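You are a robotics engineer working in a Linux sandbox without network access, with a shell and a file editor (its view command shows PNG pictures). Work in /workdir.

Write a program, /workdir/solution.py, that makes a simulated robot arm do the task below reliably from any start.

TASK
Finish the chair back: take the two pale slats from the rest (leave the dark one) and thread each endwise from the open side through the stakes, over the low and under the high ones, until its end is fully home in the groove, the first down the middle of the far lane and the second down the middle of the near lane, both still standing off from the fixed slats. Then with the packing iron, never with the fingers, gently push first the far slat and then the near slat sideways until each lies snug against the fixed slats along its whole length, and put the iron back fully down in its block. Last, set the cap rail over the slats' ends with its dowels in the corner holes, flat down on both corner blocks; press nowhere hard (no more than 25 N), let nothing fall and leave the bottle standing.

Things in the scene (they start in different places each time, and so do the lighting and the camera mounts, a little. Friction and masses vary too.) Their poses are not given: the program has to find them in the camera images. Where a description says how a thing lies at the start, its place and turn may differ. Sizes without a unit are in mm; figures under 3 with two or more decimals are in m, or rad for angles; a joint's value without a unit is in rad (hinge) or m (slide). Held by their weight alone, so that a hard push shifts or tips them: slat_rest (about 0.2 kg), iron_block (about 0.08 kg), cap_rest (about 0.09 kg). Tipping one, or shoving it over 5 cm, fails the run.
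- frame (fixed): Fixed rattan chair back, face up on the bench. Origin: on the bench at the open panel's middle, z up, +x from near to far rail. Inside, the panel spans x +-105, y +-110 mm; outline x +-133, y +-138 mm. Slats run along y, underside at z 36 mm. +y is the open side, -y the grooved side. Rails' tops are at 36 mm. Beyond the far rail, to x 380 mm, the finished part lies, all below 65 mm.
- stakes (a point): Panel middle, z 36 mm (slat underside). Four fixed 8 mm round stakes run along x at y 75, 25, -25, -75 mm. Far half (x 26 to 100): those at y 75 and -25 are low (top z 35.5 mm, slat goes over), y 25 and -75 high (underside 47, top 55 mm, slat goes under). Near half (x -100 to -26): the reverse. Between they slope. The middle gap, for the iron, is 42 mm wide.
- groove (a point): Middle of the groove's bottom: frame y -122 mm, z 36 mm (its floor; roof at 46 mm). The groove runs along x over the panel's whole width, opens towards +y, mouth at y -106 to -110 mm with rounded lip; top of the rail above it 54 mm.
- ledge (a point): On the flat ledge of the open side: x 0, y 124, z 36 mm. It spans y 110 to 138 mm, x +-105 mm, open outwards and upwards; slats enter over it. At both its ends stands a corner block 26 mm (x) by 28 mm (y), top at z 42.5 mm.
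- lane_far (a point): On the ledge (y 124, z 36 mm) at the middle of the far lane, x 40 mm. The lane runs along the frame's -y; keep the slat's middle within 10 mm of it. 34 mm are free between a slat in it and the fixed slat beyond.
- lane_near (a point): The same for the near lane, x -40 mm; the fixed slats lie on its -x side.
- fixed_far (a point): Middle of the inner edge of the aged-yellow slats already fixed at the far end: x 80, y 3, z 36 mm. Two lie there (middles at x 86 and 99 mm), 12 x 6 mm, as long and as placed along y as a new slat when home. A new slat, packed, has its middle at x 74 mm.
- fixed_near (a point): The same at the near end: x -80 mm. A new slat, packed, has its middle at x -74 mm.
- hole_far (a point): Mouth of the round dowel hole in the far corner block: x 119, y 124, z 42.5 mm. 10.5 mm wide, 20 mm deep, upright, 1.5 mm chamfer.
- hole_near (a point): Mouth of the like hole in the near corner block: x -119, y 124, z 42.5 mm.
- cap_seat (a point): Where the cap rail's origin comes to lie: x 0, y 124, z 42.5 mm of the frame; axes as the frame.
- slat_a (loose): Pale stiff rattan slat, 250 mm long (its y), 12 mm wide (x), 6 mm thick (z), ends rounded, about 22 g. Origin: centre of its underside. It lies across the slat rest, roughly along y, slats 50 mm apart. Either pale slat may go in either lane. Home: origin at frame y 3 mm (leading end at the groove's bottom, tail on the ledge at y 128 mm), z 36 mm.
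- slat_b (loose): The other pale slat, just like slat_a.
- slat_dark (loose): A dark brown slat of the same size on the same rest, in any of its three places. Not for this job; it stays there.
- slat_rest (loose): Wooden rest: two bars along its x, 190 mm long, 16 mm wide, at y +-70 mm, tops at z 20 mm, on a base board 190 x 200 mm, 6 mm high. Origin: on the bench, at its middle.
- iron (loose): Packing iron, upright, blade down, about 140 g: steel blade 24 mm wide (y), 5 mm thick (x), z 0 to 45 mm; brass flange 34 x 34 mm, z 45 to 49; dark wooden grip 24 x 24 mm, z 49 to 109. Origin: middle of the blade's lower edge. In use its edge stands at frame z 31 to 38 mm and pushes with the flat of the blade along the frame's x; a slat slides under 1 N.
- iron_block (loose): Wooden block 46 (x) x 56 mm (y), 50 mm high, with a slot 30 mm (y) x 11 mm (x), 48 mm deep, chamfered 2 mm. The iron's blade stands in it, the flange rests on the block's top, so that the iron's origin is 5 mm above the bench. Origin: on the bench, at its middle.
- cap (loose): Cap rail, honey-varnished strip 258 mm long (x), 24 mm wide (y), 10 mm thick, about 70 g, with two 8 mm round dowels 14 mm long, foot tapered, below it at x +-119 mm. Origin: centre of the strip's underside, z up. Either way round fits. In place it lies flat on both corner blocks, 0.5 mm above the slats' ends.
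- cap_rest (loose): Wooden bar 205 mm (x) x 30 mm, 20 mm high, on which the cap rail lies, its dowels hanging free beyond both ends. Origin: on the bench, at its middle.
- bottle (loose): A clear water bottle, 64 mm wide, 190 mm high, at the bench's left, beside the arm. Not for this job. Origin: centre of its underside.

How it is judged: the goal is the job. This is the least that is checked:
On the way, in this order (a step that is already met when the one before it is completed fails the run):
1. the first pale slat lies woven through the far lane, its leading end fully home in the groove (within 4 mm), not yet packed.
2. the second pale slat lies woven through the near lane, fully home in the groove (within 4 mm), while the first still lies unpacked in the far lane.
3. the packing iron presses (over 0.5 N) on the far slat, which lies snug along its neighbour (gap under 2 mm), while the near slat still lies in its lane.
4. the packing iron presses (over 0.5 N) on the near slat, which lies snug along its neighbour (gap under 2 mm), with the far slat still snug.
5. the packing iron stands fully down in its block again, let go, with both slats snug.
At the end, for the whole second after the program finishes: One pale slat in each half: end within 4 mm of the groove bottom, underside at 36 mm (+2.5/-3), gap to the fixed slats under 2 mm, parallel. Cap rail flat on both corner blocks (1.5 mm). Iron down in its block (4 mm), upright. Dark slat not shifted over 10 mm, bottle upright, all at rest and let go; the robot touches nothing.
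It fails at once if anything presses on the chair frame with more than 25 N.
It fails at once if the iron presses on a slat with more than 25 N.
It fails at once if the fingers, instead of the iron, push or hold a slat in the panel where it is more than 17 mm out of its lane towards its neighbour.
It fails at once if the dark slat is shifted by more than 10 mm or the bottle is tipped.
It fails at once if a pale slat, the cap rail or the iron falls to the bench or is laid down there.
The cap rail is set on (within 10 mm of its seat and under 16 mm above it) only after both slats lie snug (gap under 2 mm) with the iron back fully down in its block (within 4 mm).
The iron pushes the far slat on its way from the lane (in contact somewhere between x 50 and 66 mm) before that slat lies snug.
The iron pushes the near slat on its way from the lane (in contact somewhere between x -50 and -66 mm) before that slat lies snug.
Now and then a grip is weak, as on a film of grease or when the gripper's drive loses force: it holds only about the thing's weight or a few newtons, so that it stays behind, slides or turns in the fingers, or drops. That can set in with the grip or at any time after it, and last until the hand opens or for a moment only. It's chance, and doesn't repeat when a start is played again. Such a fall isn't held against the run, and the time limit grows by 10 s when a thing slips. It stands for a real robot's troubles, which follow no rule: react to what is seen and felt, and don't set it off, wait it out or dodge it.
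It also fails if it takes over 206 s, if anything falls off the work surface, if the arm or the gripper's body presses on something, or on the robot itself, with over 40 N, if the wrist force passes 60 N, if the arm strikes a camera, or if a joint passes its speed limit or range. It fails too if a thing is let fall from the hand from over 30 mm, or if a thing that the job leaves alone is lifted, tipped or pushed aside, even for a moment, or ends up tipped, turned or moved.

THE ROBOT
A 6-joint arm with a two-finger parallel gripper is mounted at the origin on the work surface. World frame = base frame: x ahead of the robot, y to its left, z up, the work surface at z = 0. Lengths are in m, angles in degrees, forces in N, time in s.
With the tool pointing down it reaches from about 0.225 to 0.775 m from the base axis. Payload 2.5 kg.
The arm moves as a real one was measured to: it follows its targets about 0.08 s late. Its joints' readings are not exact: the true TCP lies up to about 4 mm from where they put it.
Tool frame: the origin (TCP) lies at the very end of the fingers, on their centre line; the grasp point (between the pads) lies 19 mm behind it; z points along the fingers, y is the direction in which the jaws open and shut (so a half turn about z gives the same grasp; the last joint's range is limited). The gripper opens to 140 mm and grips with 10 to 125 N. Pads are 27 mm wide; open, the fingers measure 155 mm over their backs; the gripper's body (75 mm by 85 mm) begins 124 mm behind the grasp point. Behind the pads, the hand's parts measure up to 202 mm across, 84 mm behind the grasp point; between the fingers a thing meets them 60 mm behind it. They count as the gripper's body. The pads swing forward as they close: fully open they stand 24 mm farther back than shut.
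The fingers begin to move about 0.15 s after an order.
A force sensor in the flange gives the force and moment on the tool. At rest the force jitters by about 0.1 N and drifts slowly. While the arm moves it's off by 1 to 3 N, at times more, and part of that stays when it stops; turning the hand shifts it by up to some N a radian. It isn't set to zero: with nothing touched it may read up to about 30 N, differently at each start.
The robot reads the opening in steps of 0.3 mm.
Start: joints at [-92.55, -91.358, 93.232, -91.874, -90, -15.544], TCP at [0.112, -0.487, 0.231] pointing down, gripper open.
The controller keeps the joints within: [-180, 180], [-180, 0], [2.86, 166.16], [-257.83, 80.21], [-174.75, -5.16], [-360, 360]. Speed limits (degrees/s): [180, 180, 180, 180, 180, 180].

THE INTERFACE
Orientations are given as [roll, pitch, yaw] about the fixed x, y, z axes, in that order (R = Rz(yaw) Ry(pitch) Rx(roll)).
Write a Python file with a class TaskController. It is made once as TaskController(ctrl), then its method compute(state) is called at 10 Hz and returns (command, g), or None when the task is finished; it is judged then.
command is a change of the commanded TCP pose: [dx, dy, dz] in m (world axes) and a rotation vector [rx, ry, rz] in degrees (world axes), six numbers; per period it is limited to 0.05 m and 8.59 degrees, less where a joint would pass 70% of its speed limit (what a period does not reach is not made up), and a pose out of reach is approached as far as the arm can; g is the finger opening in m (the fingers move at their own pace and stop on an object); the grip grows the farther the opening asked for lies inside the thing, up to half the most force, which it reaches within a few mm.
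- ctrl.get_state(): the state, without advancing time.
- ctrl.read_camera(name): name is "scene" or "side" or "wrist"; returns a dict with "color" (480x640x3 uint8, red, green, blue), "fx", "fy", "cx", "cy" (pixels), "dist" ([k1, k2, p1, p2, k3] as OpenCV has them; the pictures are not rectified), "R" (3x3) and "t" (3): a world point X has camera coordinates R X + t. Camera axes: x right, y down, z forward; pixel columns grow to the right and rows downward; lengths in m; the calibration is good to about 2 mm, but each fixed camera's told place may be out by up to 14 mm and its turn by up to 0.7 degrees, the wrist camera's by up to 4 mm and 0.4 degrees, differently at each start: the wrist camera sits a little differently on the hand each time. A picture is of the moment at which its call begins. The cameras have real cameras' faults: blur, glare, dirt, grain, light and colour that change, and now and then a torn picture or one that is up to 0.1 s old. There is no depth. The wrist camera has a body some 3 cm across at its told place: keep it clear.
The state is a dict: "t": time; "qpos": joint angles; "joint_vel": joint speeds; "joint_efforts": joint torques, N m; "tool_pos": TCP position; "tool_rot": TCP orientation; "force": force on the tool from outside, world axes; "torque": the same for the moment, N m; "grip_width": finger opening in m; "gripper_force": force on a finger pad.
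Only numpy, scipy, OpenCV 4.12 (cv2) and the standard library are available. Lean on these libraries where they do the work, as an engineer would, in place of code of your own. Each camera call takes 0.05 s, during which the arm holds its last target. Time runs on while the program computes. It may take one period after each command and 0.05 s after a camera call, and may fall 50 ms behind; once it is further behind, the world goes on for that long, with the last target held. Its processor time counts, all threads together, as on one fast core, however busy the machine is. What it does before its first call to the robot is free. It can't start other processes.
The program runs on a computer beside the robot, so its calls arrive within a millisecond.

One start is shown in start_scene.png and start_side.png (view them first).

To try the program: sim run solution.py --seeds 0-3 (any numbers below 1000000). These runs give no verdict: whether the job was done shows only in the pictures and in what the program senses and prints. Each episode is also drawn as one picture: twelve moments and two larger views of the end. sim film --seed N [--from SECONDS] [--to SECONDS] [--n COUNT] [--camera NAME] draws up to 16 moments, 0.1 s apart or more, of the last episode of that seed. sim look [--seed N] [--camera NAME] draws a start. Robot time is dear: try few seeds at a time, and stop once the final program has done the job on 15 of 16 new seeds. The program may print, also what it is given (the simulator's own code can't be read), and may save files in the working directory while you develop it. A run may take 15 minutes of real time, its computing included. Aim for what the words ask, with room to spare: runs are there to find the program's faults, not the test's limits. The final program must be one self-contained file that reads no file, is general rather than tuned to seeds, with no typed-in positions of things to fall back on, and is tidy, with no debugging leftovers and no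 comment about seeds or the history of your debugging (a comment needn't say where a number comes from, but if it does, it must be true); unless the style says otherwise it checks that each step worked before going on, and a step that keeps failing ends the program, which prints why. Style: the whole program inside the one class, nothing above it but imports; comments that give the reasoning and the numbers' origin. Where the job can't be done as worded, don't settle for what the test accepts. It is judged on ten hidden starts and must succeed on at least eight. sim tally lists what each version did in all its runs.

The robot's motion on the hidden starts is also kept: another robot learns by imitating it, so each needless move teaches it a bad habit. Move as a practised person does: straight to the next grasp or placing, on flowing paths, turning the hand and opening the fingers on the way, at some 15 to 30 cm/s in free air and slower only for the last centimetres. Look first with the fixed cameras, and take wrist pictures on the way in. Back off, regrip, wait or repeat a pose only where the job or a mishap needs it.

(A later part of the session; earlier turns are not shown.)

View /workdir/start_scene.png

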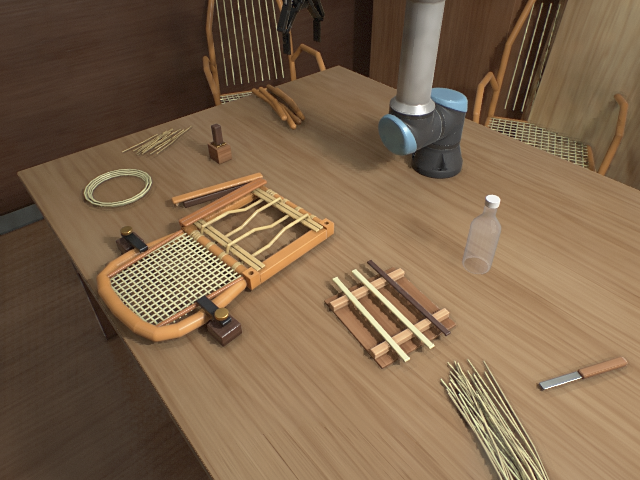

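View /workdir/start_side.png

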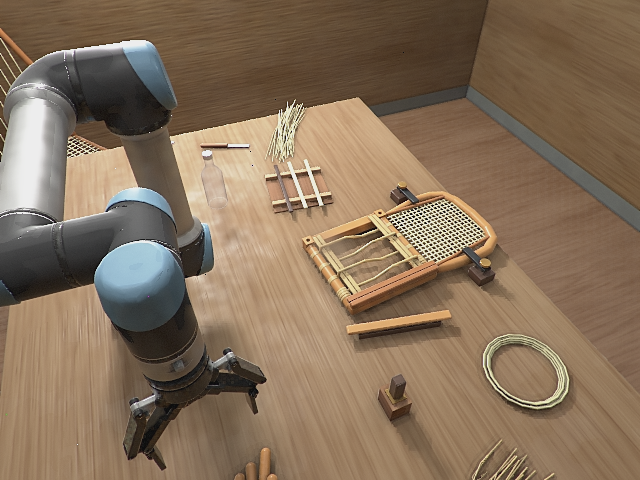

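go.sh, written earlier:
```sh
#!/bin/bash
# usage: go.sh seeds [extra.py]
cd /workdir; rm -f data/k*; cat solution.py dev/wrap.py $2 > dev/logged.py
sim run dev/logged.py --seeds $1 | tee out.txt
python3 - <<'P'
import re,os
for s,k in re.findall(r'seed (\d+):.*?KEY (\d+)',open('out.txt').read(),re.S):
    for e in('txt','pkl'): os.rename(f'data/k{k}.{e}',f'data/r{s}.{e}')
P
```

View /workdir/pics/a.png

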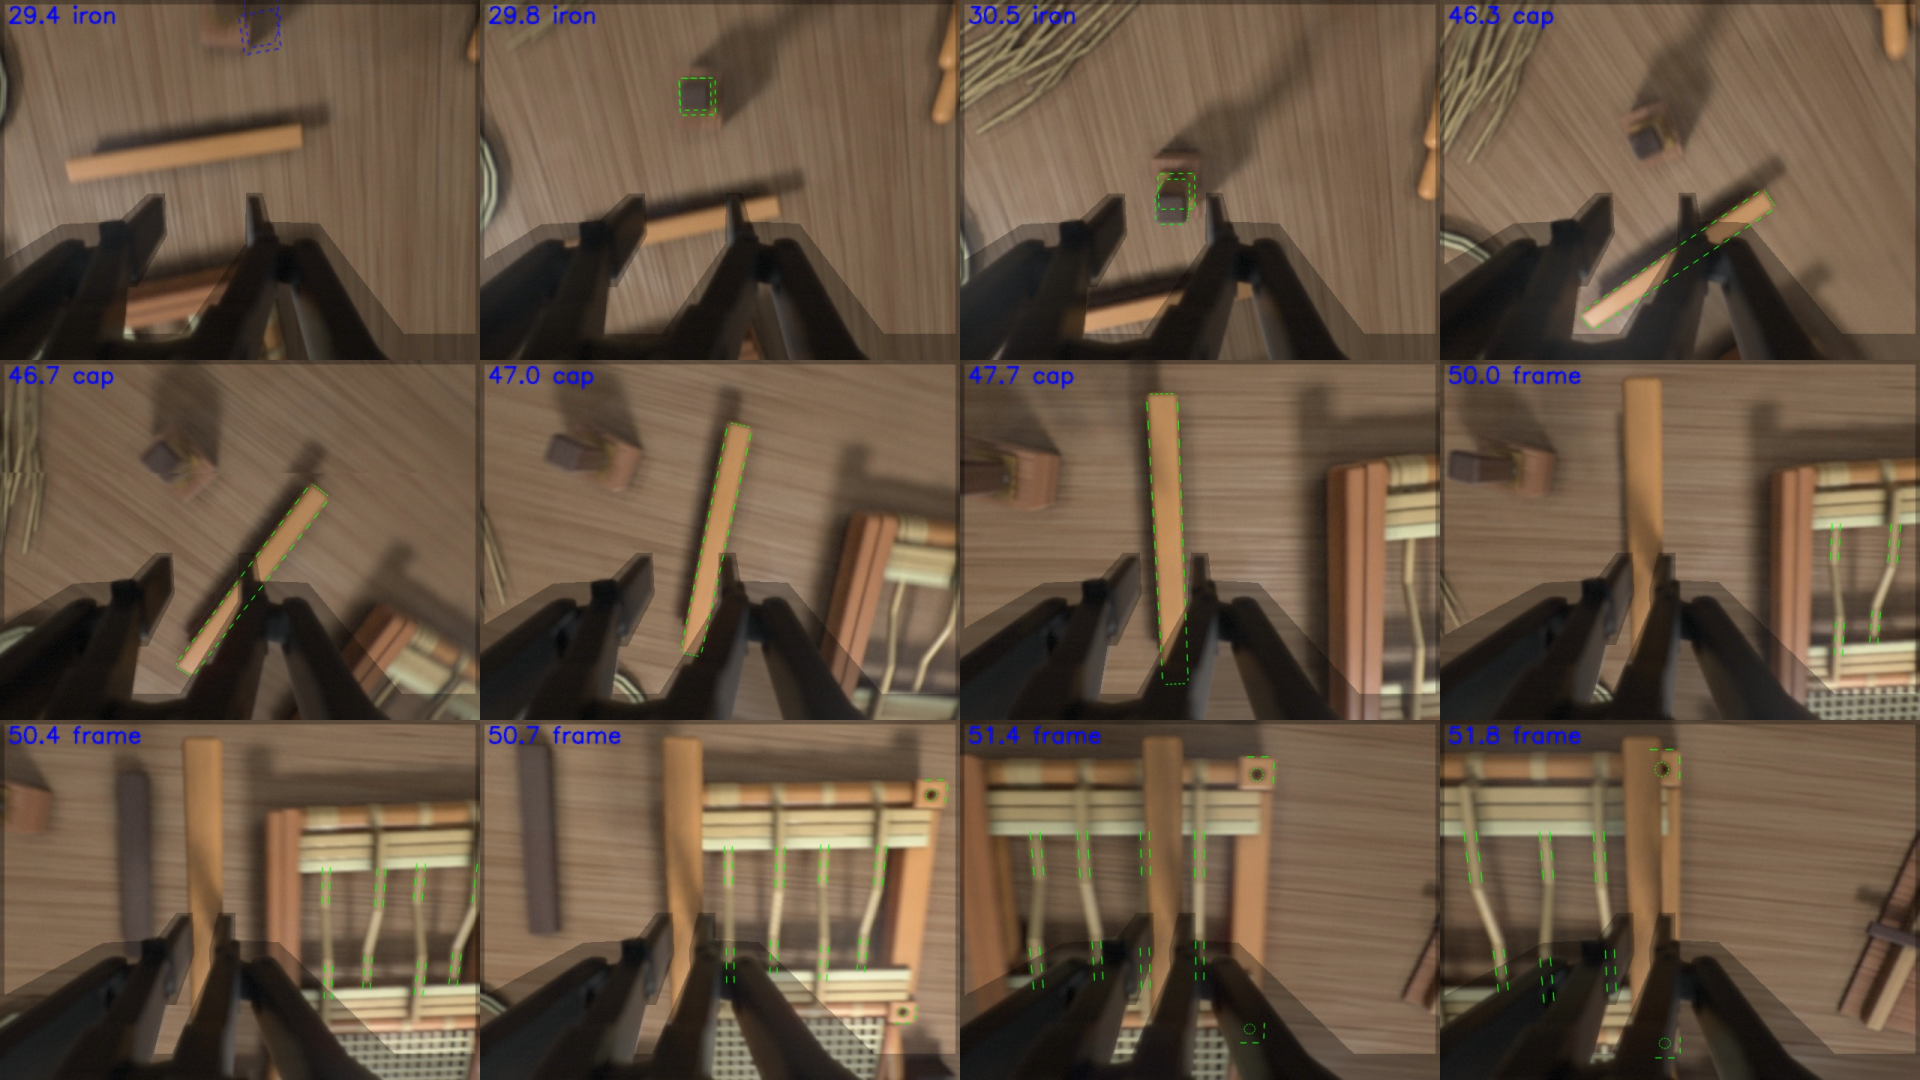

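```bash
cd /workdir/dev; ./go.sh 3-8; cat > summ.sh <<'E'
for s in $@; do echo "== $s"; grep '  \. ' /workdir/data/r$s.txt | awk '{ph=$3; if(ph!=p && p!="" && p!="fetch" && p!="leave" && p!="[")print l; p=ph; l=$0}' | sed -E 's/ M \[[^]]*\]//; s/lag.*//; s/ +/ /g'; done
E
bash summ.sh 2 3 4 5 6 7 8
```

```text
seed 3: ran (54.04 s, 0.39 s of it while the program computed)
  peaks (forces smoothed over 0.04 s; joint_speed as a share of its limit): {'wrist_N': 7.38, 'joint_speed': 0.33}
  printed:
    KEY 750919
    offsets [ 0.05  0.17  0.13 -0.3   0.03  1.79] mount [ 0.3  -0.33 -0.19 -0.1   0.17 -0.17]
seed 4: ran (56.03 s, 0.38 s of it while the program computed)
  peaks (forces smoothed over 0.04 s; joint_speed as a share of its limit): {'wrist_N': 8.83, 'joint_speed': 0.38}
  printed:
    KEY 977367
    offsets [ 0.02  0.28 -0.19 -0.3   0.04  1.76] mount [ 0.45  0.54  4.23 -0.13  0.15 -0.28]
seed 5: ran (54.06 s, 0.41 s of it while the program computed)
  peaks (forces smoothed over 0.04 s; joint_speed as a share of its limit): {'wrist_N': 18.4, 'joint_speed': 0.39}
  printed:
    KEY 15149
    offsets [ 0.    0.29 -0.11 -0.41  0.17  1.49] mount [ 1.55  2.35  2.87 -0.24 -0.11 -0.03]
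seed 6: stopped at 42.98 s: the force at the wrist passed 60 N (42.98 s, 0.4 s of it while the program computed)
  peaks (forces smoothed over 0.04 s; joint_speed as a share of its limit): {'wrist_N': 60.44, 'joint_speed': 0.25}
  printed:
    KEY 894625
seed 7: ran (54.43 s, 0.38 s of it while the program computed)
  peaks (forces smoothed over 0.04 s; joint_speed as a share of its limit): {'wrist_N': 6.78, 'joint_speed': 0.48}
  printed:
    KEY 585444
    offsets [ 0.1   0.31 -0.26 -0.06  0.02  1.69] mount [-0.38 -0.99  0.29 -0.27 -0.24 -0.28]
seed 8: ran (56.0 s, 0.35 s of it while the program computed)
  peaks (forces smoothed over 0.04 s; joint_speed as a share of its limit): {'wrist_N': 8.41, 'joint_speed': 0.49}
  printed:
    KEY 895268
    offsets [-0.07  0.39 -0.29 -0.27 -0.16  1.78] mount [-0.39 -1.13  0.61 -0.07 -0.17  0.04]
seed 3 drawn, picture: /workdir/pics/film_36_3.png
seed 4 drawn, picture: /workdir/pics/film_36_4.png
seed 5 drawn, picture: /workdir/pics/film_36_5.png
seed 6 drawn, picture: /workdir/pics/film_36_6.png
seed 7 drawn, picture: /workdir/pics/film_36_7.png
seed 8 drawn, picture: /workdir/pics/film_36_8.png
6 run
== 2
 0.00 . [-395.93 -458.32 231.2 -0. 0. 17.94] F [ -0.11 -6.38 -24.81] w 140.1 g 0.0 
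 0.66 . [-395.32 -457.55 231.07 0. 0. 17.88] F [ -0.24 -6.37 -24.83] w 140.1 g 0.0 
 0.76 . [-392.3 -453.74 230.49 0.01 0. 17.64] F [ -0.52 -7.47 -25.19] w 130.2 g 0.0 
 0.86 . [-384.83 -444.47 229.23 0.01 0. 17.08] F [ -0.09 -7.58 -25.05] w 105.1 g 0.0 
 0.96 . [-372.18 -428.78 227.15 0.01 0. 16.17] F [ -0.73 -7.26 -23.87] w 80.3 g 0.0 
 1.06 . [-356.11 -408.79 224.55 0.01 0. 15.02] F [ -0.79 -7.58 -24.47] w 55.2 g 0.0 
 1.16 . [-338.61 -386.93 221.68 0. 0. 13.76] F [ -0.68 -7.28 -24.4 ] w 44.0 g 0.0 
 1.26 . [-321.02 -364.9 218.76 -0. 0. 12.49] F [ -0.65 -7.72 -25.12] w 44.0 g 0.0 
 1.36 . [-303.45 -342.88 215.81 -0. -0. 11.21] F [ -0.73 -7.48 -26.03] w 44.0 g 0.0 
 1.46 . [-285.88 -320.87 212.86 -0. -0. 9.93] F [ 0.26 -6.53 -25.9 ] w 44.0 g 0.0 
 1.56 . [-268.32 -298.87 209.92 -0.01 -0. 8.65] F [ -0.45 -6.2 -25.37] w 44.0 g 0.0 
 1.66 . [-250.76 -276.86 206.97 -0.01 -0. 7.37] F [ -0.84 -7.39 -25.16] w 44.0 g 0.0 
 1.76 . [-233.2 -254.85 204.03 -0.01 -0. 6.09] F [ 0.39 -8.05 -25.14] w 44.0 g 0.0 
 1.86 . [-215.62 -232.88 201.13 -0.01 -0.01 4.81] F [ -0.29 -7.37 -25.27] w 44.0 g 0.0 
 1.96 . [-198.09 -210.85 198.12 -0. -0. 3.52] F [ -1.06 -7.26 -24.53] w 44.0 g 0.0 
 2.11 . [-179.58 -187.37 194.97 -0.02 0. 2.21] F [ -1.13 -9.09 -25.43] w 44.0 g 0.0 
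 2.21 . [-163.33 -166.37 191.98 -0.01 -0.01 1.21] F [ -0.68 -6.39 -25.07] w 44.0 g 0.0 
 2.31 . [-138.88 -134.96 187.25 0.29 -0.01 -0.14] F [ 0.1 -7.1 -24.69] w 44.0 g 0.0 
 2.46 . [-121.8 -109.84 183.14 0.26 0.02 -0.51] F [ -1.8 -9.29 -24.88] w 44.0 g 0.0 
 2.56 . [-107.06 -87.56 179.4 0.23 0.03 -0.54] F [ -0.42 -7.5 -24.08] w 44.0 g 0.0 
 2.66 . [-92.75 -60.51 175.25 0.24 -0.01 -1.02] F [ -1.25 -7.02 -25.38] w 44.0 g 0.0 
 6.51 . grip [-115.47 495.99 20.44 0.01 -0. 9.7 ] F [ -0.45 -7.02 -23.17] w 9.9 g 27.7 
 7.81 . lift [ 18.96 374.99 49.46 -0.01 -0.02 1.32] F [ -0.81 -7.44 -24.63] w 9.9 g 27.6 
 11.51 . thread [ 40.08 111.52 38.64 -0.01 0.01 0. ] F [ -0.27 -6.86 -25.14] w 9.9 g 27.6 
 13.21 . home [ 39.91 103.07 38.62 0.07 0.01 0.02] F [ -0.18 -6.78 -25.14] w 9.9 g 27.6 
 14.91 . lower [ 39.93 103.19 35.74 0.06 0.01 0.01] F [ -0.18 -6.73 -24.67] w 30.1 g 0.0 
 18.91 . grip [-164.49 490.14 20.26 -0. 0. 7.96] F [ -0.58 -7.2 -23.32] w 9.9 g 27.0 
 20.11 . lift [-59.49 377.06 49.45 -0.01 -0.02 1.26] F [ 0.11 -6.69 -25.05] w 9.9 g 27.0 
 23.81 . thread [-39.93 111.38 38.68 -0.01 -0.01 -0.02] F [ -0.61 -7.25 -24.6 ] w 9.9 g 27.0 
 25.41 . home [-40.06 103.48 38.64 0.05 0.01 0.01] F [ -0.4 -6.76 -24.99] w 9.9 g 26.9 
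 27.01 . lower [-40.01 103.6 36.33 0.04 -0.01 0.01] F [ -0.36 -7.07 -24.78] w 30.1 g 0.0 
 30.46 . grip [ -48.2 -219.56 74.93 -0.02 -0.01 19.14] F [ -0.47 -5.91 -22.5 ] w 22.3 g 61.2 
 32.26 . lift [ 11.98 -9.27 147.05 0.07 0.01 0.99] F [ 0.23 -6.4 -25.76] w 22.3 g 60.9 
 38.56 . push [-65.51 0.1 104.12 0.01 -0.09 0.01] F [ 2.21 -6.63 -27.17] w 22.3 g 61.3 
 40.36 . return [ -48.71 -210.03 149.88 -0.07 0.02 18.15] F [ -0.02 -6.89 -26.34] w 22.3 g 61.5 
 42.46 . insert [ -48.33 -219.51 74.92 -0.01 0.01 19.14] F [ -0.14 -6.29 -24.31] w 49.9 g 0.0 
 46.11 . grip [ 83.46 -304.91 22.54 -0.01 0.02 96.47] F [ -1.24 -4.1 -22.57] w 21.4 g 38.3 
 49.16 . lift [ -0.21 115.58 84.47 0.02 -0.01 90.01] F [ -0.61 -4.86 -25.01] w 21.4 g 38.2 
 52.36 . seat [ -0.03 123.98 44.81 0. 0. 90. ] F [ -0.7 -4.67 -24.45] w 40.0 g 0.0 
== 3
 0.00 . [-491.83 -367.49 231.2 -0. 0. 11.84] F [ 8.11 -0.28 0.6 ] w 140.1 g 0.0 
 0.64 . [-491.04 -366.99 231.08 0. 0. 11.8 ] F [ 7.89 -0.41 0.57] w 140.1 g 0.0 
 0.74 . [-487.11 -364.49 230.54 0.01 0. 11.65] F [ 7.44 -0.88 0.05] w 130.2 g 0.0 
 0.84 . [-477.45 -358.43 229.37 0.01 0.01 11.3 ] F [ 7.06 -0.24 -0.32] w 105.1 g 0.0 
 0.94 . [-461.11 -348.15 227.43 0.01 0. 10.74] F [ 7.16 -1.18 0.13] w 80.3 g 0.0 
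 1.04 . [-440.32 -335.01 224.97 0. 0. 10.03] F [ 7.45 -0.21 -0.5 ] w 55.2 g 0.0 
 1.14 . [-417.66 -320.62 222.29 -0. 0. 9.27] F [ 7.93 -0.54 -0.2 ] w 44.0 g 0.0 
 1.24 . [-394.86 -306.12 219.56 -0. 0. 8.48] F [ 8.11 -0.3 1.36] w 44.0 g 0.0 
 1.34 . [-372.07 -291.62 216.82 -0. -0. 7.7 ] F [ 8.16 -0.9 1.23] w 44.0 g 0.0 
 1.44 . [-349.29 -277.13 214.07 -0. -0. 6.91] F [ 8.6 -0.69 0.83] w 44.0 g 0.0 
 1.54 . [-326.51 -262.65 211.35 -0.01 -0. 6.12] F [ 7.73 -2.1 -0.45] w 44.0 g 0.0 
 1.64 . [-303.74 -248.15 208.52 0. 0. 5.33] F [ 7.42 -0.72 0.45] w 44.0 g 0.0 
 1.74 . [-280.96 -233.66 205.84 -0. -0. 4.54] F [ 8.76 -1.85 1.04] w 44.0 g 0.0 
 1.84 . [-258.18 -219.16 203.1 -0. -0. 3.75] F [ 8.07 -2.28 0.46] w 44.0 g 0.0 
 1.94 . [-235.41 -204.67 200.37 -0. -0. 2.96] F [ 8.62 -2.12 0.22] w 44.0 g 0.0 
 2.04 . [-212.63 -190.18 197.63 -0. -0. 2.17] F [ 7.03 -1.14 0.64] w 44.0 g 0.0 
 2.19 . [-188.74 -174.38 194.61 -0.01 0.01 1.36] F [ 6.5 -1.48 -0.21] w 44.0 g 0.0 
 2.29 . [-168.5 -159.17 191.79 -0.01 -0. 0.74] F [ 8.63 -1.19 0.68] w 44.0 g 0.0 
 2.39 . [-148.7 -140.5 188.33 -0. -0. 0.3 ] F [ 7.3 -1.21 1.67] w 44.0 g 0.0 
 2.54 . [-129.85 -117.66 184.23 -0.01 0.01 0.06] F [ 6.66 -2.77 1.03] w 44.0 g 0.0 
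 2.64 . [-114.51 -95.59 180.36 -0.01 -0. -0.02] F [ 9.35 -0.44 -0.72] w 44.0 g 0.0 
 2.74 . [-91.62 -74.76 173.95 0.12 0.21 -1.18] F [ 8.56 -0.66 0.55] w 44.0 g 0.0 
 6.34 . grip [ 53.79 432.76 20.51 -0. -0. -8.17] F [ 7.84 -0.76 1.69] w 9.9 g 27.2 
 7.24 . lift [ 44.65 379.79 49.93 0.01 0. -2.59] F [ 8.9 -0.28 -0.16] w 9.9 g 27.1 
 10.94 . thread [ 39.89 111.53 38.64 0. -0. -0.01] F [ 8.23 -0.56 0.06] w 9.9 g 27.1 
 12.44 . home [ 39.94 104.28 38.6 0.06 0.01 0.02] F [ 8.12 -0.21 -0.01] w 9.9 g 27.1 
 14.24 . lower [ 39.96 104.37 35.5 0.05 -0. 0.01] F [ 8.25 -0.25 0.22] w 30.1 g 0.0 
 17.89 . grip [-40.54 443.48 20.06 -0.01 -0. -9.97] F [ 7.83 -1.13 2.07] w 9.9 g 27.0 
 18.79 . lift [-39.68 383.08 49.84 0.02 -0.02 -3.16] F [ 8.49 -0.02 0.38] w 9.9 g 26.9 
 22.49 . thread [-39.89 111.49 38.62 0. -0.01 -0.03] F [ 7.9 -0.4 0.26] w 9.9 g 26.9 
 24.09 . home [-40.06 103.53 38.61 0.05 0.01 0.01] F [ 8.42 -0.19 0.04] w 9.9 g 26.9 
 25.79 . lower [-40.03 103.65 35.85 0.05 -0. 0.01] F [ 8.21 -0.18 0.78] w 30.1 g 0.0 
 29.59 . grip [-118.72 -281.6 74.48 0.01 0. 20.35] F [ 8.01 -0.06 -0.91] w 22.3 g 61.8 
 31.69 . lift [ 10.36 -9.41 147.14 0.01 -0. 0.77] F [ 8.56 0.62 -0.25] w 22.3 g 61.8 
 37.99 . push [-64.11 0.15 103.97 0.02 -0.07 0.01] F [10.95 -0.57 -1.98] w 22.3 g 61.9 
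 39.99 . return [-116.27 -271.27 149.82 -0.02 -0. 19.51] F [ 7.69 -0.84 -0.41] w 22.3 g 61.9 
 42.19 . insert [-118.69 -281.64 74.11 0. 0. 20.35] F [ 7.78 -0.49 0.72] w 49.9 g 0.0 
 45.84 . grip [ -21.1 -204.5 22.55 -0.02 0.02 90.48] F [5.47 0.76 3.24] w 21.4 g 38.2 
 48.39 . lift [ -0.1 114.28 85.08 -0. -0.03 90.03] F [ 6.55 0.93 -0.61] w 21.4 g 38.1 
 51.64 . seat [ -0.07 124.01 44.69 0.01 -0. 90. ] F [6.55 0.09 0.74] w 40.0 g 0.0 
== 4
 0.00 . [-385.4 -444.78 231.2 -0. 0. 18.02] F [-19.87 -3.36 -6.12] w 140.1 g 0.0 
 0.63 . [-384.82 -444.05 231.07 0. 0. 17.96] F [-20.01 -3.69 -5.86] w 140.1 g 0.0 
 0.73 . [-381.93 -440.4 230.49 0.01 0. 17.72] F [-20.25 -4.36 -6.19] w 130.2 g 0.0 
 0.83 . [-374.78 -431.55 229.23 0.01 0. 17.16] F [-20.01 -4.13 -6.25] w 105.1 g 0.0 
 0.93 . [-362.68 -416.54 227.16 0.01 0. 16.24] F [-20.23 -3.21 -6.41] w 80.3 g 0.0 
 1.03 . [-347.3 -397.42 224.54 0.01 0. 15.09] F [-19.91 -3.31 -6.1 ] w 55.2 g 0.0 
 1.13 . [-330.56 -376.52 221.68 0. 0. 13.82] F [-19.82 -2.53 -6.09] w 44.0 g 0.0 
 1.23 . [-313.72 -355.46 218.75 -0. 0. 12.54] F [-19.56 -3.74 -6.08] w 44.0 g 0.0 
 1.33 . [-296.89 -334.41 215.81 -0. -0. 11.26] F [-19.55 -3.15 -5.62] w 44.0 g 0.0 
 1.43 . [-280.08 -313.36 212.86 -0. -0. 9.97] F [-19.04 -2.64 -6.09] w 44.0 g 0.0 
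 1.53 . [-263.26 -292.32 209.91 -0. -0. 8.69] F [-20.24 -3.8 -6.72] w 44.0 g 0.0 
 1.63 . [-246.45 -271.27 206.97 -0.01 -0. 7.4 ] F [-20.6 -3.27 -5.91] w 44.0 g 0.0 
 1.73 . [-229.65 -250.23 204.02 -0.01 -0. 6.11] F [-19.94 -3.34 -6.76] w 44.0 g 0.0 
 1.83 . [-212.84 -229.2 201.08 -0.01 -0. 4.83] F [-19.48 -2.4 -6.09] w 44.0 g 0.0 
 1.93 . [-196.03 -208.17 198.1 -0. 0. 3.54] F [-19.52 -3.74 -6.06] w 44.0 g 0.0 
 2.08 . [-178.29 -185.69 194.95 -0.01 0.01 2.22] F [-20.97 -4.04 -5.45] w 44.0 g 0.0 
 2.18 . [-162.62 -165.42 191.96 -0.01 -0. 1.21] F [-20.35 -2.86 -5.45] w 44.0 g 0.0 
 2.28 . [-146.29 -143.03 188.47 -0.01 -0.01 0.5 ] F [-20.69 -2.84 -5.83] w 44.0 g 0.0 
 2.43 . [-129.32 -118.18 184.33 -0.02 0. 0.11] F [-21.18 -4.45 -5.84] w 44.0 g 0.0 
 2.53 . [-114.41 -95.68 180.43 -0.01 -0.01 -0.01] F [-21.17 -2.81 -5.92] w 44.0 g 0.0 
 2.63 . [-103.95 -80.26 175.41 -0.09 0.16 -1.29] F [-20.65 -2.81 -5.4 ] w 44.0 g 0.0 
 6.48 . grip [-52.88 480.73 20.65 0.01 0. -12.63] F [-20.79 -2.39 -4.92] w 9.9 g 28.2 
 7.58 . lift [ 22.44 379.32 49.62 -0.06 0. -2.46] F [-20.39 -2.7 -6.22] w 9.9 g 28.1 
 11.28 . thread [ 40.1 111.62 38.58 -0. 0.02 0.01] F [-20.41 -2.45 -6.42] w 9.9 g 28.1 
 13.08 . home [ 39.9 102.49 38.61 0.07 0.01 0.02] F [-20.14 -1.91 -6.44] w 9.9 g 28.1 
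 14.68 . lower [ 39.96 102.59 36.34 0.07 -0.01 0.02] F [-19.9 -2.1 -5.83] w 30.1 g 0.0 
 18.83 . grip [-100.43 491.14 20.05 -0.01 -0. -13.08] F [-20.73 -2.48 -4.4 ] w 9.9 g 27.4 
 19.93 . lift [-50.4 381.05 49.72 0.03 -0.06 -2.54] F [-19.58 -2.34 -6.05] w 9.9 g 27.3 
 23.63 . thread [-39.91 111.38 38.67 -0.01 -0.02 -0.03] F [-20.16 -2.42 -6.84] w 9.9 g 27.3 
 25.23 . home [-40.06 103.54 38.65 0.05 0.01 0.01] F [-20.21 -1.97 -6.17] w 9.9 g 27.3 
 26.83 . lower [-40. 103.66 36.28 0.05 -0.01 0.01] F [-20.23 -2.19 -6.16] w 30.1 g 0.0 
 31.08 . grip [ 62. -335.75 74.39 -0.04 -0. 26.48] F [-19.58 -3.5 -4.63] w 22.3 g 61.2 
 33.28 . lift [ 16.61 -9.76 147.28 0.07 0.01 0.91] F [-19.99 -2.53 -6.23] w 22.3 g 60.9 
 39.68 . push [-65.44 0.09 104.15 0.01 -0.1 0.01] F [-17.5 -2.21 -8.62] w 22.3 g 61.4 
 41.98 . return [ 58.27 -326.44 149.1 -0.07 0.02 25.65] F [-19.25 -3.61 -6.62] w 22.3 g 61.6 
 44.08 . insert [ 61.9 -335.66 74.38 -0.02 0.01 26.48] F [-19.17 -3.39 -5.99] w 49.9 g 0.0 
 47.63 . grip [ -71.35 -197.98 22.01 -0.02 0.04 96.71] F [-16.59 -3.7 -1.9 ] w 21.4 g 39.4 
 50.33 . lift [ 0.05 115.51 84.36 0.03 -0.04 90.02] F [-16.06 -4.88 -6.55] w 21.4 g 39.2 
 53.63 . seat [ 0.17 123.75 44.07 -0.03 0.03 89.99] F [-15.73 -4.34 -5.67] w 40.0 g 0.0 
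== 5
 0.00 . [-407.45 -360.76 231.2 -0. 0. 15.38] F [ 4.88 -20.17 -3.95] w 140.1 g 0.0 
 0.66 . [-406.7 -360.16 231.06 0. 0. 15.32] F [ 4.93 -20.74 -3.85] w 140.1 g 0.0 
 0.76 . [-403. -357.11 230.38 0.01 0. 15.08] F [ 4.26 -20.89 -4.2 ] w 130.2 g 0.0 
 0.86 . [-393.9 -349.77 228.94 0. 0.01 14.52] F [ 4.8 -20.9 -4.6] w 105.1 g 0.0 
 0.96 . [-378.5 -337.29 226.5 0.01 0. 13.6 ] F [ 3.88 -20.08 -3.93] w 80.3 g 0.0 
 1.06 . [-358.91 -321.36 223.43 0. 0. 12.45] F [ 3.34 -20.04 -4.08] w 55.2 g 0.0 
 1.16 . [-337.57 -303.93 220.06 -0. 0. 11.2 ] F [ 4.64 -20.33 -3.01] w 44.0 g 0.0 
 1.26 . [-316.1 -286.35 216.65 -0. 0. 9.93] F [ 4.3 -20.1 -3.76] w 44.0 g 0.0 
 1.36 . [-294.64 -268.8 213.22 -0. -0. 8.65] F [ 5.32 -20.42 -4.61] w 44.0 g 0.0 
 1.46 . [-273.2 -251.25 209.78 -0. -0. 7.37] F [ 5.86 -20.85 -3.85] w 44.0 g 0.0 
 1.56 . [-251.75 -233.7 206.35 -0.01 -0. 6.09] F [ 5.9 -20.27 -4.76] w 44.0 g 0.0 
 1.66 . [-230.3 -216.16 202.96 -0.01 -0. 4.81] F [ 5.39 -19.63 -4.15] w 44.0 g 0.0 
 1.76 . [-208.87 -198.59 199.46 -0. -0. 3.53] F [ 4.61 -21.16 -3.19] w 44.0 g 0.0 
 1.91 . [-186.36 -179.68 195.79 -0.01 0.01 2.21] F [ 4.54 -21.59 -3.43] w 44.0 g 0.0 
 2.01 . [-167.15 -162.08 192.42 -0.01 -0. 1.21] F [ 5.66 -20.61 -3.28] w 44.0 g 0.0 
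 2.11 . [-148.13 -141.65 188.6 -0. -0. 0.5 ] F [ 6.29 -20.54 -3.96] w 44.0 g 0.0 
 2.26 . [-129.7 -117.89 184.31 -0.01 0.01 0.1 ] F [ 4.35 -22.22 -3.84] w 44.0 g 0.0 
 2.36 . [-114.46 -95.6 180.35 -0. -0. -0.01] F [ 4.61 -20.9 -3.77] w 44.0 g 0.0 
 2.46 . [-94.24 -78.29 174.17 0.1 0.22 -0.93] F [ 4.82 -21.16 -3.26] w 44.0 g 0.0 
 6.06 . grip [ 95.85 405.26 20.61 0. -0. -21.37] F [ 6.75 -20.57 -2.76] w 9.9 g 27.4 
 6.96 . lift [ 58.07 370.58 50.07 -0.05 0.01 -6.79] F [ 6.54 -19.72 -4.59] w 9.9 g 27.3 
 10.66 . thread [ 39.94 111.38 38.63 -0.01 0.01 -0.04] F [ 5.9 -20.08 -4.35] w 9.9 g 27.3 
 11.86 . home [ 39.95 105.82 38.63 0.03 0.01 0. ] F [ 5.73 -19.93 -4.24] w 9.9 g 27.3 
 13.66 . lower [ 40.03 105.94 35.61 0.02 -0.01 0.01] F [ 6.03 -20.02 -3.72] w 30.1 g 0.0 
 17.21 . grip [ 51.6 422.48 20.12 -0.01 -0.01 -23.6 ] F [ 6.2 -20.57 -2.29] w 9.9 g 27.3 
 18.21 . lift [-17.14 370.85 50.09 -0.05 -0.08 -5.69] F [ 5.2 -20.47 -3.77] w 9.9 g 27.2 
 21.91 . thread [-39.72 111.34 38.61 -0.01 -0. -0. ] F [ 5.8 -19.82 -4.11] w 9.9 g 27.2 
 23.41 . home [-40.06 104.1 38.61 0.05 0.01 0.01] F [ 5.85 -19.76 -4.35] w 9.9 g 27.2 
 25.11 . lower [-40.03 104.23 35.79 0.04 0. 0.01] F [ 5.87 -20.16 -3.9 ] w 30.1 g 0.0 
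 29.16 . grip [ -64.67 -287.2 74.53 -0.03 -0.03 -6.46] F [ 5.82 -19.86 -2.19] w 22.3 g 61.3 
 31.26 . lift [ 12.34 -9.53 147.14 0.03 -0.01 -0.22] F [ 5.81 -20.11 -4.92] w 22.3 g 60.9 
 37.66 . push [-65.83 0.1 104.14 0.01 -0.12 0.01] F [ 8.96 -20.24 -6.55] w 22.3 g 61.4 
 39.66 . return [ -64.36 -274.41 149.32 -0.03 -0.01 -6.99] F [ 6.45 -20.34 -5.58] w 22.3 g 61.6 
 41.76 . insert [ -64.5 -285.07 74.48 -0.02 -0.03 -7.24] F [ 6.35 -19.91 -3.36] w 49.9 g 0.0 
 45.66 . grip [ -85.37 -208.95 22.05 0.03 -0.03 -95.9 ] F [ 7.52 -21.5 0.45] w 21.4 g 38.7 
 48.36 . lift [ -0.1 115.54 84.6 -0.01 0.04 -89.97] F [ 8.66 -23.53 -4.11] w 21.4 g 38.5 
 51.66 . seat [ -0.02 123.99 44.32 0.01 -0.01 -90. ] F [ 8.68 -22.24 -3.57] w 40.0 g 0.0 
== 6
 0.00 . [-448.41 -426.97 231.2 -0. 0. 14.33] F [-9.64 22.71 2.57] w 140.1 g 0.0 
 0.65 . [-447.72 -426.33 231.07 0. 0. 14.29] F [-9.91 22.44 2.66] w 140.1 g 0.0 
 0.75 . [-444.29 -423.13 230.53 0.01 0. 14.1 ] F [-10.95 21.86 3.12] w 130.2 g 0.0 
 0.85 . [-435.85 -415.39 229.36 0.01 0. 13.68] F [-10.62 21.95 2.7 ] w 105.1 g 0.0 
 0.95 . [-421.56 -402.25 227.42 0.01 0. 13. ] F [-10.54 22.92 1.85] w 80.3 g 0.0 
 1.05 . [-403.38 -385.5 224.98 0.01 0. 12.15] F [-9.81 22.22 2.33] w 55.2 g 0.0 
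 1.15 . [-383.58 -367.17 222.3 0. 0. 11.21] F [-8.05 22.48 3.23] w 44.0 g 0.0 
 1.25 . [-363.67 -348.71 219.58 -0. 0. 10.27] F [-8.44 21.76 2.93] w 44.0 g 0.0 
 1.35 . [-343.77 -330.25 216.83 -0. -0. 9.31] F [-8.83 22.39 2.62] w 44.0 g 0.0 
 1.45 . [-323.88 -311.79 214.08 -0.01 -0. 8.36] F [-8.6 22.8 2.66] w 44.0 g 0.0 
 1.55 . [-304. -293.34 211.33 -0. -0. 7.4 ] F [-8.52 21.77 3.82] w 44.0 g 0.0 
 1.65 . [-284.11 -274.88 208.58 -0. -0. 6.45] F [-10.15 22.05 2.87] w 44.0 g 0.0 
 1.75 . [-264.22 -256.46 205.87 -0.01 -0. 5.49] F [-9.82 22.14 1.89] w 44.0 g 0.0 
 1.85 . [-244.35 -237.98 203.04 0. 0. 4.54] F [-9.61 22.06 3.16] w 44.0 g 0.0 
 1.95 . [-224.46 -219.53 200.34 -0. -0. 3.58] F [-9.49 22.08 1.73] w 44.0 g 0.0 
 2.05 . [-204.59 -201.08 197.61 -0. -0. 2.63] F [-9.89 22.53 2.23] w 44.0 g 0.0 
 2.20 . [-183.67 -181.23 194.62 -0.01 0.01 1.65] F [-10.65 20.93 1.83] w 44.0 g 0.0 
 2.30 . [-165.64 -162.96 191.8 -0.01 -0. 0.9 ] F [-9.28 22.53 2.89] w 44.0 g 0.0 
 2.40 . [-147.53 -142.03 188.37 -0. -0. 0.37] F [-9.01 22.36 1.55] w 44.0 g 0.0 
 2.55 . [-129.59 -117.96 184.29 -0.01 0. 0.08] F [-10. 20.03 3.73] w 44.0 g 0.0 
 2.65 . [-114.45 -95.65 180.41 -0.01 -0.01 -0.01] F [-9.26 21.19 3.7 ] w 44.0 g 0.0 
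 2.75 . [-89.65 -69.64 176.61 0.02 -0.19 -1.33] F [-9.19 21.48 2.16] w 44.0 g 0.0 
 6.50 . grip [ 30.36 441.2 20.4 -0.01 -0. 1.01] F [-9.42 22.38 3.66] w 9.9 g 27.8 
 7.40 . lift [ 37.45 382.25 49.9 -0.02 -0.03 0.33] F [-8.63 23.09 3.41] w 9.9 g 27.5 
 11.10 . thread [ 39.8 114.16 38.56 0.32 -0.01 0.07] F [-9.17 47.73 4.18] w 9.9 g 27.6 
 13.20 . home [ 39.78 103.03 38.5 0.47 0.01 0.17] F [-9.26 52.03 4.15] w 9.9 g 27.5 
 14.30 . lower [ 39.84 103.12 38.1 0.46 -0.01 0.16] F [-9.03 22.4 2.49] w 30.1 g 0.0 
 17.85 . grip [-19.87 450.91 20.16 -0.02 0. 1.19] F [-9.66 22.18 3.89] w 9.9 g 27.1 
 18.75 . lift [-32.9 385.36 50.14 -0. -0.03 0.39] F [-8.64 22.78 2.64] w 9.9 g 27.0 
 22.45 . thread [-39.85 111.34 38.66 -0.01 -0.02 -0.01] F [-9.27 22.44 2.08] w 9.9 g 27.0 
 24.05 . home [-40.08 103.67 38.61 0.07 0.01 0.02] F [-8.95 22.28 2.32] w 9.9 g 27.0 
 25.55 . lower [-40.05 103.8 36.6 0.07 0. 0.01] F [-9. 22.28 2.76] w 30.1 g 0.0 
 29.60 . grip [-101.08 -343.13 74.82 -0.04 0.01 8.48] F [-9.64 22.16 3.63] w 22.3 g 61.1 
 31.90 . lift [ 11.48 -9.04 146.97 0.08 0.03 0.3 ] F [-9.02 23.06 1.74] w 21.7 g 62.0 
 38.20 . push [-64.69 0.13 103.98 0.02 -0.06 0.01] F [-6.52 22.37 -0.01] w 21.7 g 62.0 
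 40.40 . return [ -99.86 -332.86 149.66 -0.09 0.02 8.17] F [-9.83 21.6 0.99] w 21.7 g 62.1 
== 7
 0.00 . [-398.74 -374.2 231.2 -0. 0. 16.26] F [ 5.72 -15.81 1.81] w 140.1 g 0.0 
 0.63 . [-398.02 -373.56 231.06 0. 0. 16.2 ] F [ 5.34 -15.99 1.58] w 140.1 g 0.0 
 0.73 . [-394.45 -370.32 230.38 0.01 0. 15.95] F [ 4.48 -16.27 1.58] w 130.2 g 0.0 
 0.83 . [-385.64 -362.49 228.93 0.01 0.01 15.36] F [ 4.83 -16.69 1.82] w 105.1 g 0.0 
 0.93 . [-370.75 -349.21 226.5 0.01 0. 14.39] F [ 4.9 -17.22 1.97] w 80.3 g 0.0 
 1.03 . [-351.82 -332.26 223.43 0. 0. 13.17] F [ 4.86 -17.51 1.98] w 55.2 g 0.0 
 1.13 . [-331.2 -313.71 220.07 0. 0. 11.85] F [ 5.88 -15.95 1.75] w 44.0 g 0.0 
 1.23 . [-310.45 -295.02 216.65 -0. 0. 10.5 ] F [ 5.86 -15.48 1.45] w 44.0 g 0.0 
 1.33 . [-289.72 -276.35 213.22 -0.01 -0. 9.15] F [ 4.95 -16.49 1.83] w 44.0 g 0.0 
 1.43 . [-269. -257.67 209.78 -0. -0. 7.79] F [ 6.38 -16.93 1.73] w 44.0 g 0.0 
 1.53 . [-248.28 -239.01 206.35 -0.01 -0. 6.44] F [ 5.7 -17.58 2.83] w 44.0 g 0.0 
 1.63 . [-227.56 -220.35 202.94 -0.01 -0. 5.08] F [ 4.97 -16.47 1.71] w 44.0 g 0.0 
 1.73 . [-206.85 -201.66 199.45 0. 0. 3.73] F [ 5.58 -17.74 3.23] w 44.0 g 0.0 
 1.88 . [-185.09 -181.62 195.79 -0.01 0.01 2.34] F [ 4.51 -17.66 1.48] w 44.0 g 0.0 
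 1.98 . [-166.43 -163.16 192.42 -0.01 -0. 1.28] F [ 6.94 -16.92 1.19] w 44.0 g 0.0 
 2.08 . [-147.84 -142.09 188.61 -0. -0. 0.53] F [ 6.09 -17.23 1.96] w 44.0 g 0.0 
 2.23 . [-129.64 -117.97 184.31 -0.01 0.01 0.11] F [ 4.16 -18.19 2.03] w 44.0 g 0.0 
 2.33 . [-114.45 -95.61 180.37 -0.01 -0. -0.01] F [ 5.6 -16.24 1.3 ] w 44.0 g 0.0 
 2.43 . [-106.33 -65.39 175.38 0.14 0.13 -1.46] F [ 5.46 -16.18 2.06] w 44.0 g 0.0 
 5.93 . grip [ 50.29 404.83 20.47 0. -0. -9.13] F [ 5.47 -16.81 3.11] w 9.9 g 28.5 
 6.73 . lift [ 44.59 376.12 49.1 -0.03 -0.01 -3.91] F [ 5.34 -16.82 1.94] w 9.9 g 28.4 
 10.43 . thread [ 40.02 111.64 38.54 0.01 0.01 -0. ] F [ 6.1 -15.92 1.02] w 9.9 g 28.3 
 11.93 . home [ 39.83 104.43 38.46 0.09 0.03 0.02] F [ 6.45 -16.34 1.02] w 9.9 g 28.3 
 13.53 . lower [ 39.91 104.52 36.15 0.08 0.01 0.02] F [ 6.34 -16.35 2.19] w 30.1 g 0.0 
 17.18 . grip [-47.71 419.42 20.11 -0.02 -0.01 -10.18] F [ 5.73 -17.05 3.43] w 9.9 g 27.3 
 17.98 . lift [-42.69 382.46 49.09 0.03 -0.04 -4.35] F [ 6.67 -16.48 2.54] w 9.9 g 27.2 
 21.68 . thread [-39.97 111.53 38.63 -0.01 -0.02 -0.02] F [ 6.15 -16.31 1.88] w 9.9 g 27.2 
 23.28 . home [-40.08 103.76 38.58 0.08 0.01 0.02] F [ 6.18 -16.07 1.33] w 9.9 g 27.2 
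 24.88 . lower [-40.05 103.87 36.15 0.08 0. 0.02] F [ 6.06 -16.31 1.88] w 30.1 g 0.0 
 29.13 . grip [-108.62 -352.15 74.49 -0.04 -0.02 -6.41] F [ 5.58 -16.36 3.41] w 22.3 g 61.3 
 31.43 . lift [ 11.36 -9.96 147.04 0.03 -0. -0.15] F [ 6.39 -15.75 1.08] w 22.3 g 60.9 
 37.83 . push [-64.98 0.14 104.05 0.02 -0.09 0.01] F [ 8.91 -16.6 -1.15] w 22.3 g 61.4 
 40.13 . return [-107.15 -341.87 149.38 -0.03 0. -6.25] F [ 5.54 -17.54 0.08] w 22.3 g 61.5 
 42.23 . insert [-108.62 -352.02 74.48 -0.02 -0.01 -6.4 ] F [ 6.12 -16.91 1.78] w 49.9 g 0.0 
 46.03 . grip [ 41.09 -204.63 22.13 0.01 -0.04 -83.39] F [ 4.77 -19.25 1.27] w 22.9 g 15.3 
 48.58 . lift [ -0.08 114.12 85.03 -0.02 -0.01 -89.96] F [ 4.09 -19.21 1.86] w 20.2 g 0.0 
 52.03 . seat [ -0. 123.99 41. 0. -0. -90. ] F [ 4.55 -19.45 2.31] w 40.0 g 0.0 
== 8
 0.00 . [-507.6 -400.86 231.2 -0. 0. 9.63] F [-0.25 0.97 14.51] w 140.1 g 0.0 
 0.60 . [-506.83 -400.31 231.08 0. 0. 9.6 ] F [-0.61 0.85 14.29] w 140.1 g 0.0 
 0.70 . [-502.97 -397.58 230.55 0.01 0. 9.48] F [-0.62 0.56 14.21] w 130.2 g 0.0 
 0.80 . [-493.5 -391.03 229.47 0.01 0.01 9.21] F [-0.88 0.72 14.05] w 105.1 g 0.0 
 0.90 . [-477.46 -379.91 227.65 0.01 0. 8.78] F [-0.37 1.03 14.08] w 80.3 g 0.0 
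 1.00 . [-457.06 -365.7 225.36 0. 0. 8.25] F [-0.91 -0.03 13.86] w 55.2 g 0.0 
 1.10 . [-434.83 -350.14 222.85 0. 0. 7.67] F [-0.44 1.58 14.35] w 44.0 g 0.0 
 1.20 . [-412.46 -334.46 220.3 -0. 0. 7.07] F [ 0.3 1.3 14.45] w 44.0 g 0.0 
 1.30 . [-390.11 -318.78 217.72 -0. 0. 6.47] F [ 0.24 1.63 14.47] w 44.0 g 0.0 
 1.40 . [-367.77 -303.12 215.15 -0.01 -0. 5.87] F [-1.32 0.69 14.07] w 44.0 g 0.0 
 1.50 . [-345.43 -287.45 212.57 -0. -0. 5.27] F [-0.94 0.59 14.46] w 44.0 g 0.0 
 1.60 . [-323.08 -271.8 210.03 -0.01 -0. 4.67] F [-0.43 1.05 14.68] w 44.0 g 0.0 
 1.70 . [-300.75 -256.12 207.38 0. 0. 4.06] F [-1. 1.77 14.18] w 44.0 g 0.0 
 1.80 . [-278.42 -240.44 204.85 -0. -0. 3.46] F [-0.52 1.84 15.03] w 44.0 g 0.0 
 1.90 . [-256.08 -224.78 202.29 -0. -0. 2.86] F [-0.65 1.19 14.27] w 44.0 g 0.0 
 2.00 . [-233.75 -209.11 199.72 -0. -0. 2.26] F [-0.98 1.74 14.34] w 44.0 g 0.0 
 2.10 . [-211.41 -193.43 197.16 -0. -0. 1.66] F [-0.93 2.1 13.29] w 44.0 g 0.0 
 2.25 . [-187.96 -176.42 194.32 -0.01 0.01 1.04] F [-1.64 0.78 14.49] w 44.0 g 0.0 
 2.35 . [-168.05 -160.31 191.64 -0.01 -0. 0.56] F [-0.15 1. 14.7 ] w 44.0 g 0.0 
 2.45 . [-148.52 -140.97 188.29 -0. -0. 0.23] F [-0.51 1.17 14.24] w 44.0 g 0.0 
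 2.60 . [-129.81 -117.75 184.25 -0.01 0.01 0.05] F [-1.81 -0.34 13.93] w 44.0 g 0.0 
 2.70 . [-114.49 -95.62 180.38 -0.01 -0. -0.02] F [-0.69 1.31 14.39] w 44.0 g 0.0 
 2.80 . [-96.56 -87.71 176.38 -0.27 -0.04 -1.86] F [-0.19 0.78 14.55] w 44.0 g 0.0 
 6.30 . grip [-24.43 397.04 20.6 0.01 -0. -3.31] F [-1.32 1.31 16.3 ] w 9.9 g 27.7 
 7.20 . lift [ 19.56 368.38 49.86 -0.02 -0.01 -1.05] F [-1.37 2.12 14.49] w 9.9 g 27.6 
 10.90 . thread [ 39.87 111.42 38.61 -0. 0.01 -0.01] F [-0.69 1.64 13.7 ] w 9.9 g 27.6 
 12.60 . home [ 39.9 103.11 38.56 0.07 0.01 0.02] F [-0.84 1.7 14.12] w 9.9 g 27.6 
 14.40 . lower [ 39.96 103.22 35.53 0.06 -0. 0.02] F [-0.48 1.73 14.57] w 30.1 g 0.0 
 18.05 . grip [-123.92 402.9 20.54 -0.01 0. -4.03] F [-1.49 1.48 16.09] w 9.9 g 26.8 
 18.95 . lift [-66.47 370.09 49.72 -0. -0.02 -1.28] F [-1.29 2.52 14.39] w 9.9 g 26.7 
 22.65 . thread [-40.13 111.46 38.73 -0.01 0.01 -0.03] F [-0.51 1.49 13.96] w 9.9 g 26.7 
 24.25 . home [-40.09 103.61 38.6 0.06 0.01 0.01] F [-0.84 1.87 13.98] w 9.9 g 26.7 
 25.75 . lower [-40.05 103.74 36.64 0.06 0. 0.01] F [-0.72 1.71 14.65] w 30.1 g 0.0 
 30.50 . grip [-136.29 -458.32 74.59 -0.03 -0.01 -19.66] F [-1.86 3.03 15.93] w 22.3 g 61.2 
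 33.20 . lift [ 11.84 -9.95 147. 0.02 -0.02 -0.42] F [-0.23 2.73 14.16] w 22.3 g 60.9 
 39.50 . push [-64.62 0.1 104.04 0.01 -0.07 0.01] F [ 1.61 1.59 12.32] w 22.3 g 61.3 
 42.20 . return [-134.8 -448.55 149.19 -0.03 0.01 -19.33] F [-1.92 2.66 13.57] w 22.3 g 61.4 
 44.30 . insert [-136.3 -458.73 74.54 -0.03 -0.01 -19.75] F [-1.47 2.94 14.84] w 49.9 g 0.0 
 48.20 . grip [ -33.94 -215.61 22.05 0.02 -0.03 -105.19] F [-0.08 10.45 17.71] w 21.4 g 39.2 
 50.90 . lift [ 0.24 115.51 84.44 0.02 0.03 -89.96] F [-0.58 7.92 14.5 ] w 21.4 g 34.6 
 53.60 . seat [ -0.03 123.93 48.72 -0. -0.01 -90. ] F [-0.19 8.75 14.74] w 40.0 g 0.0
```

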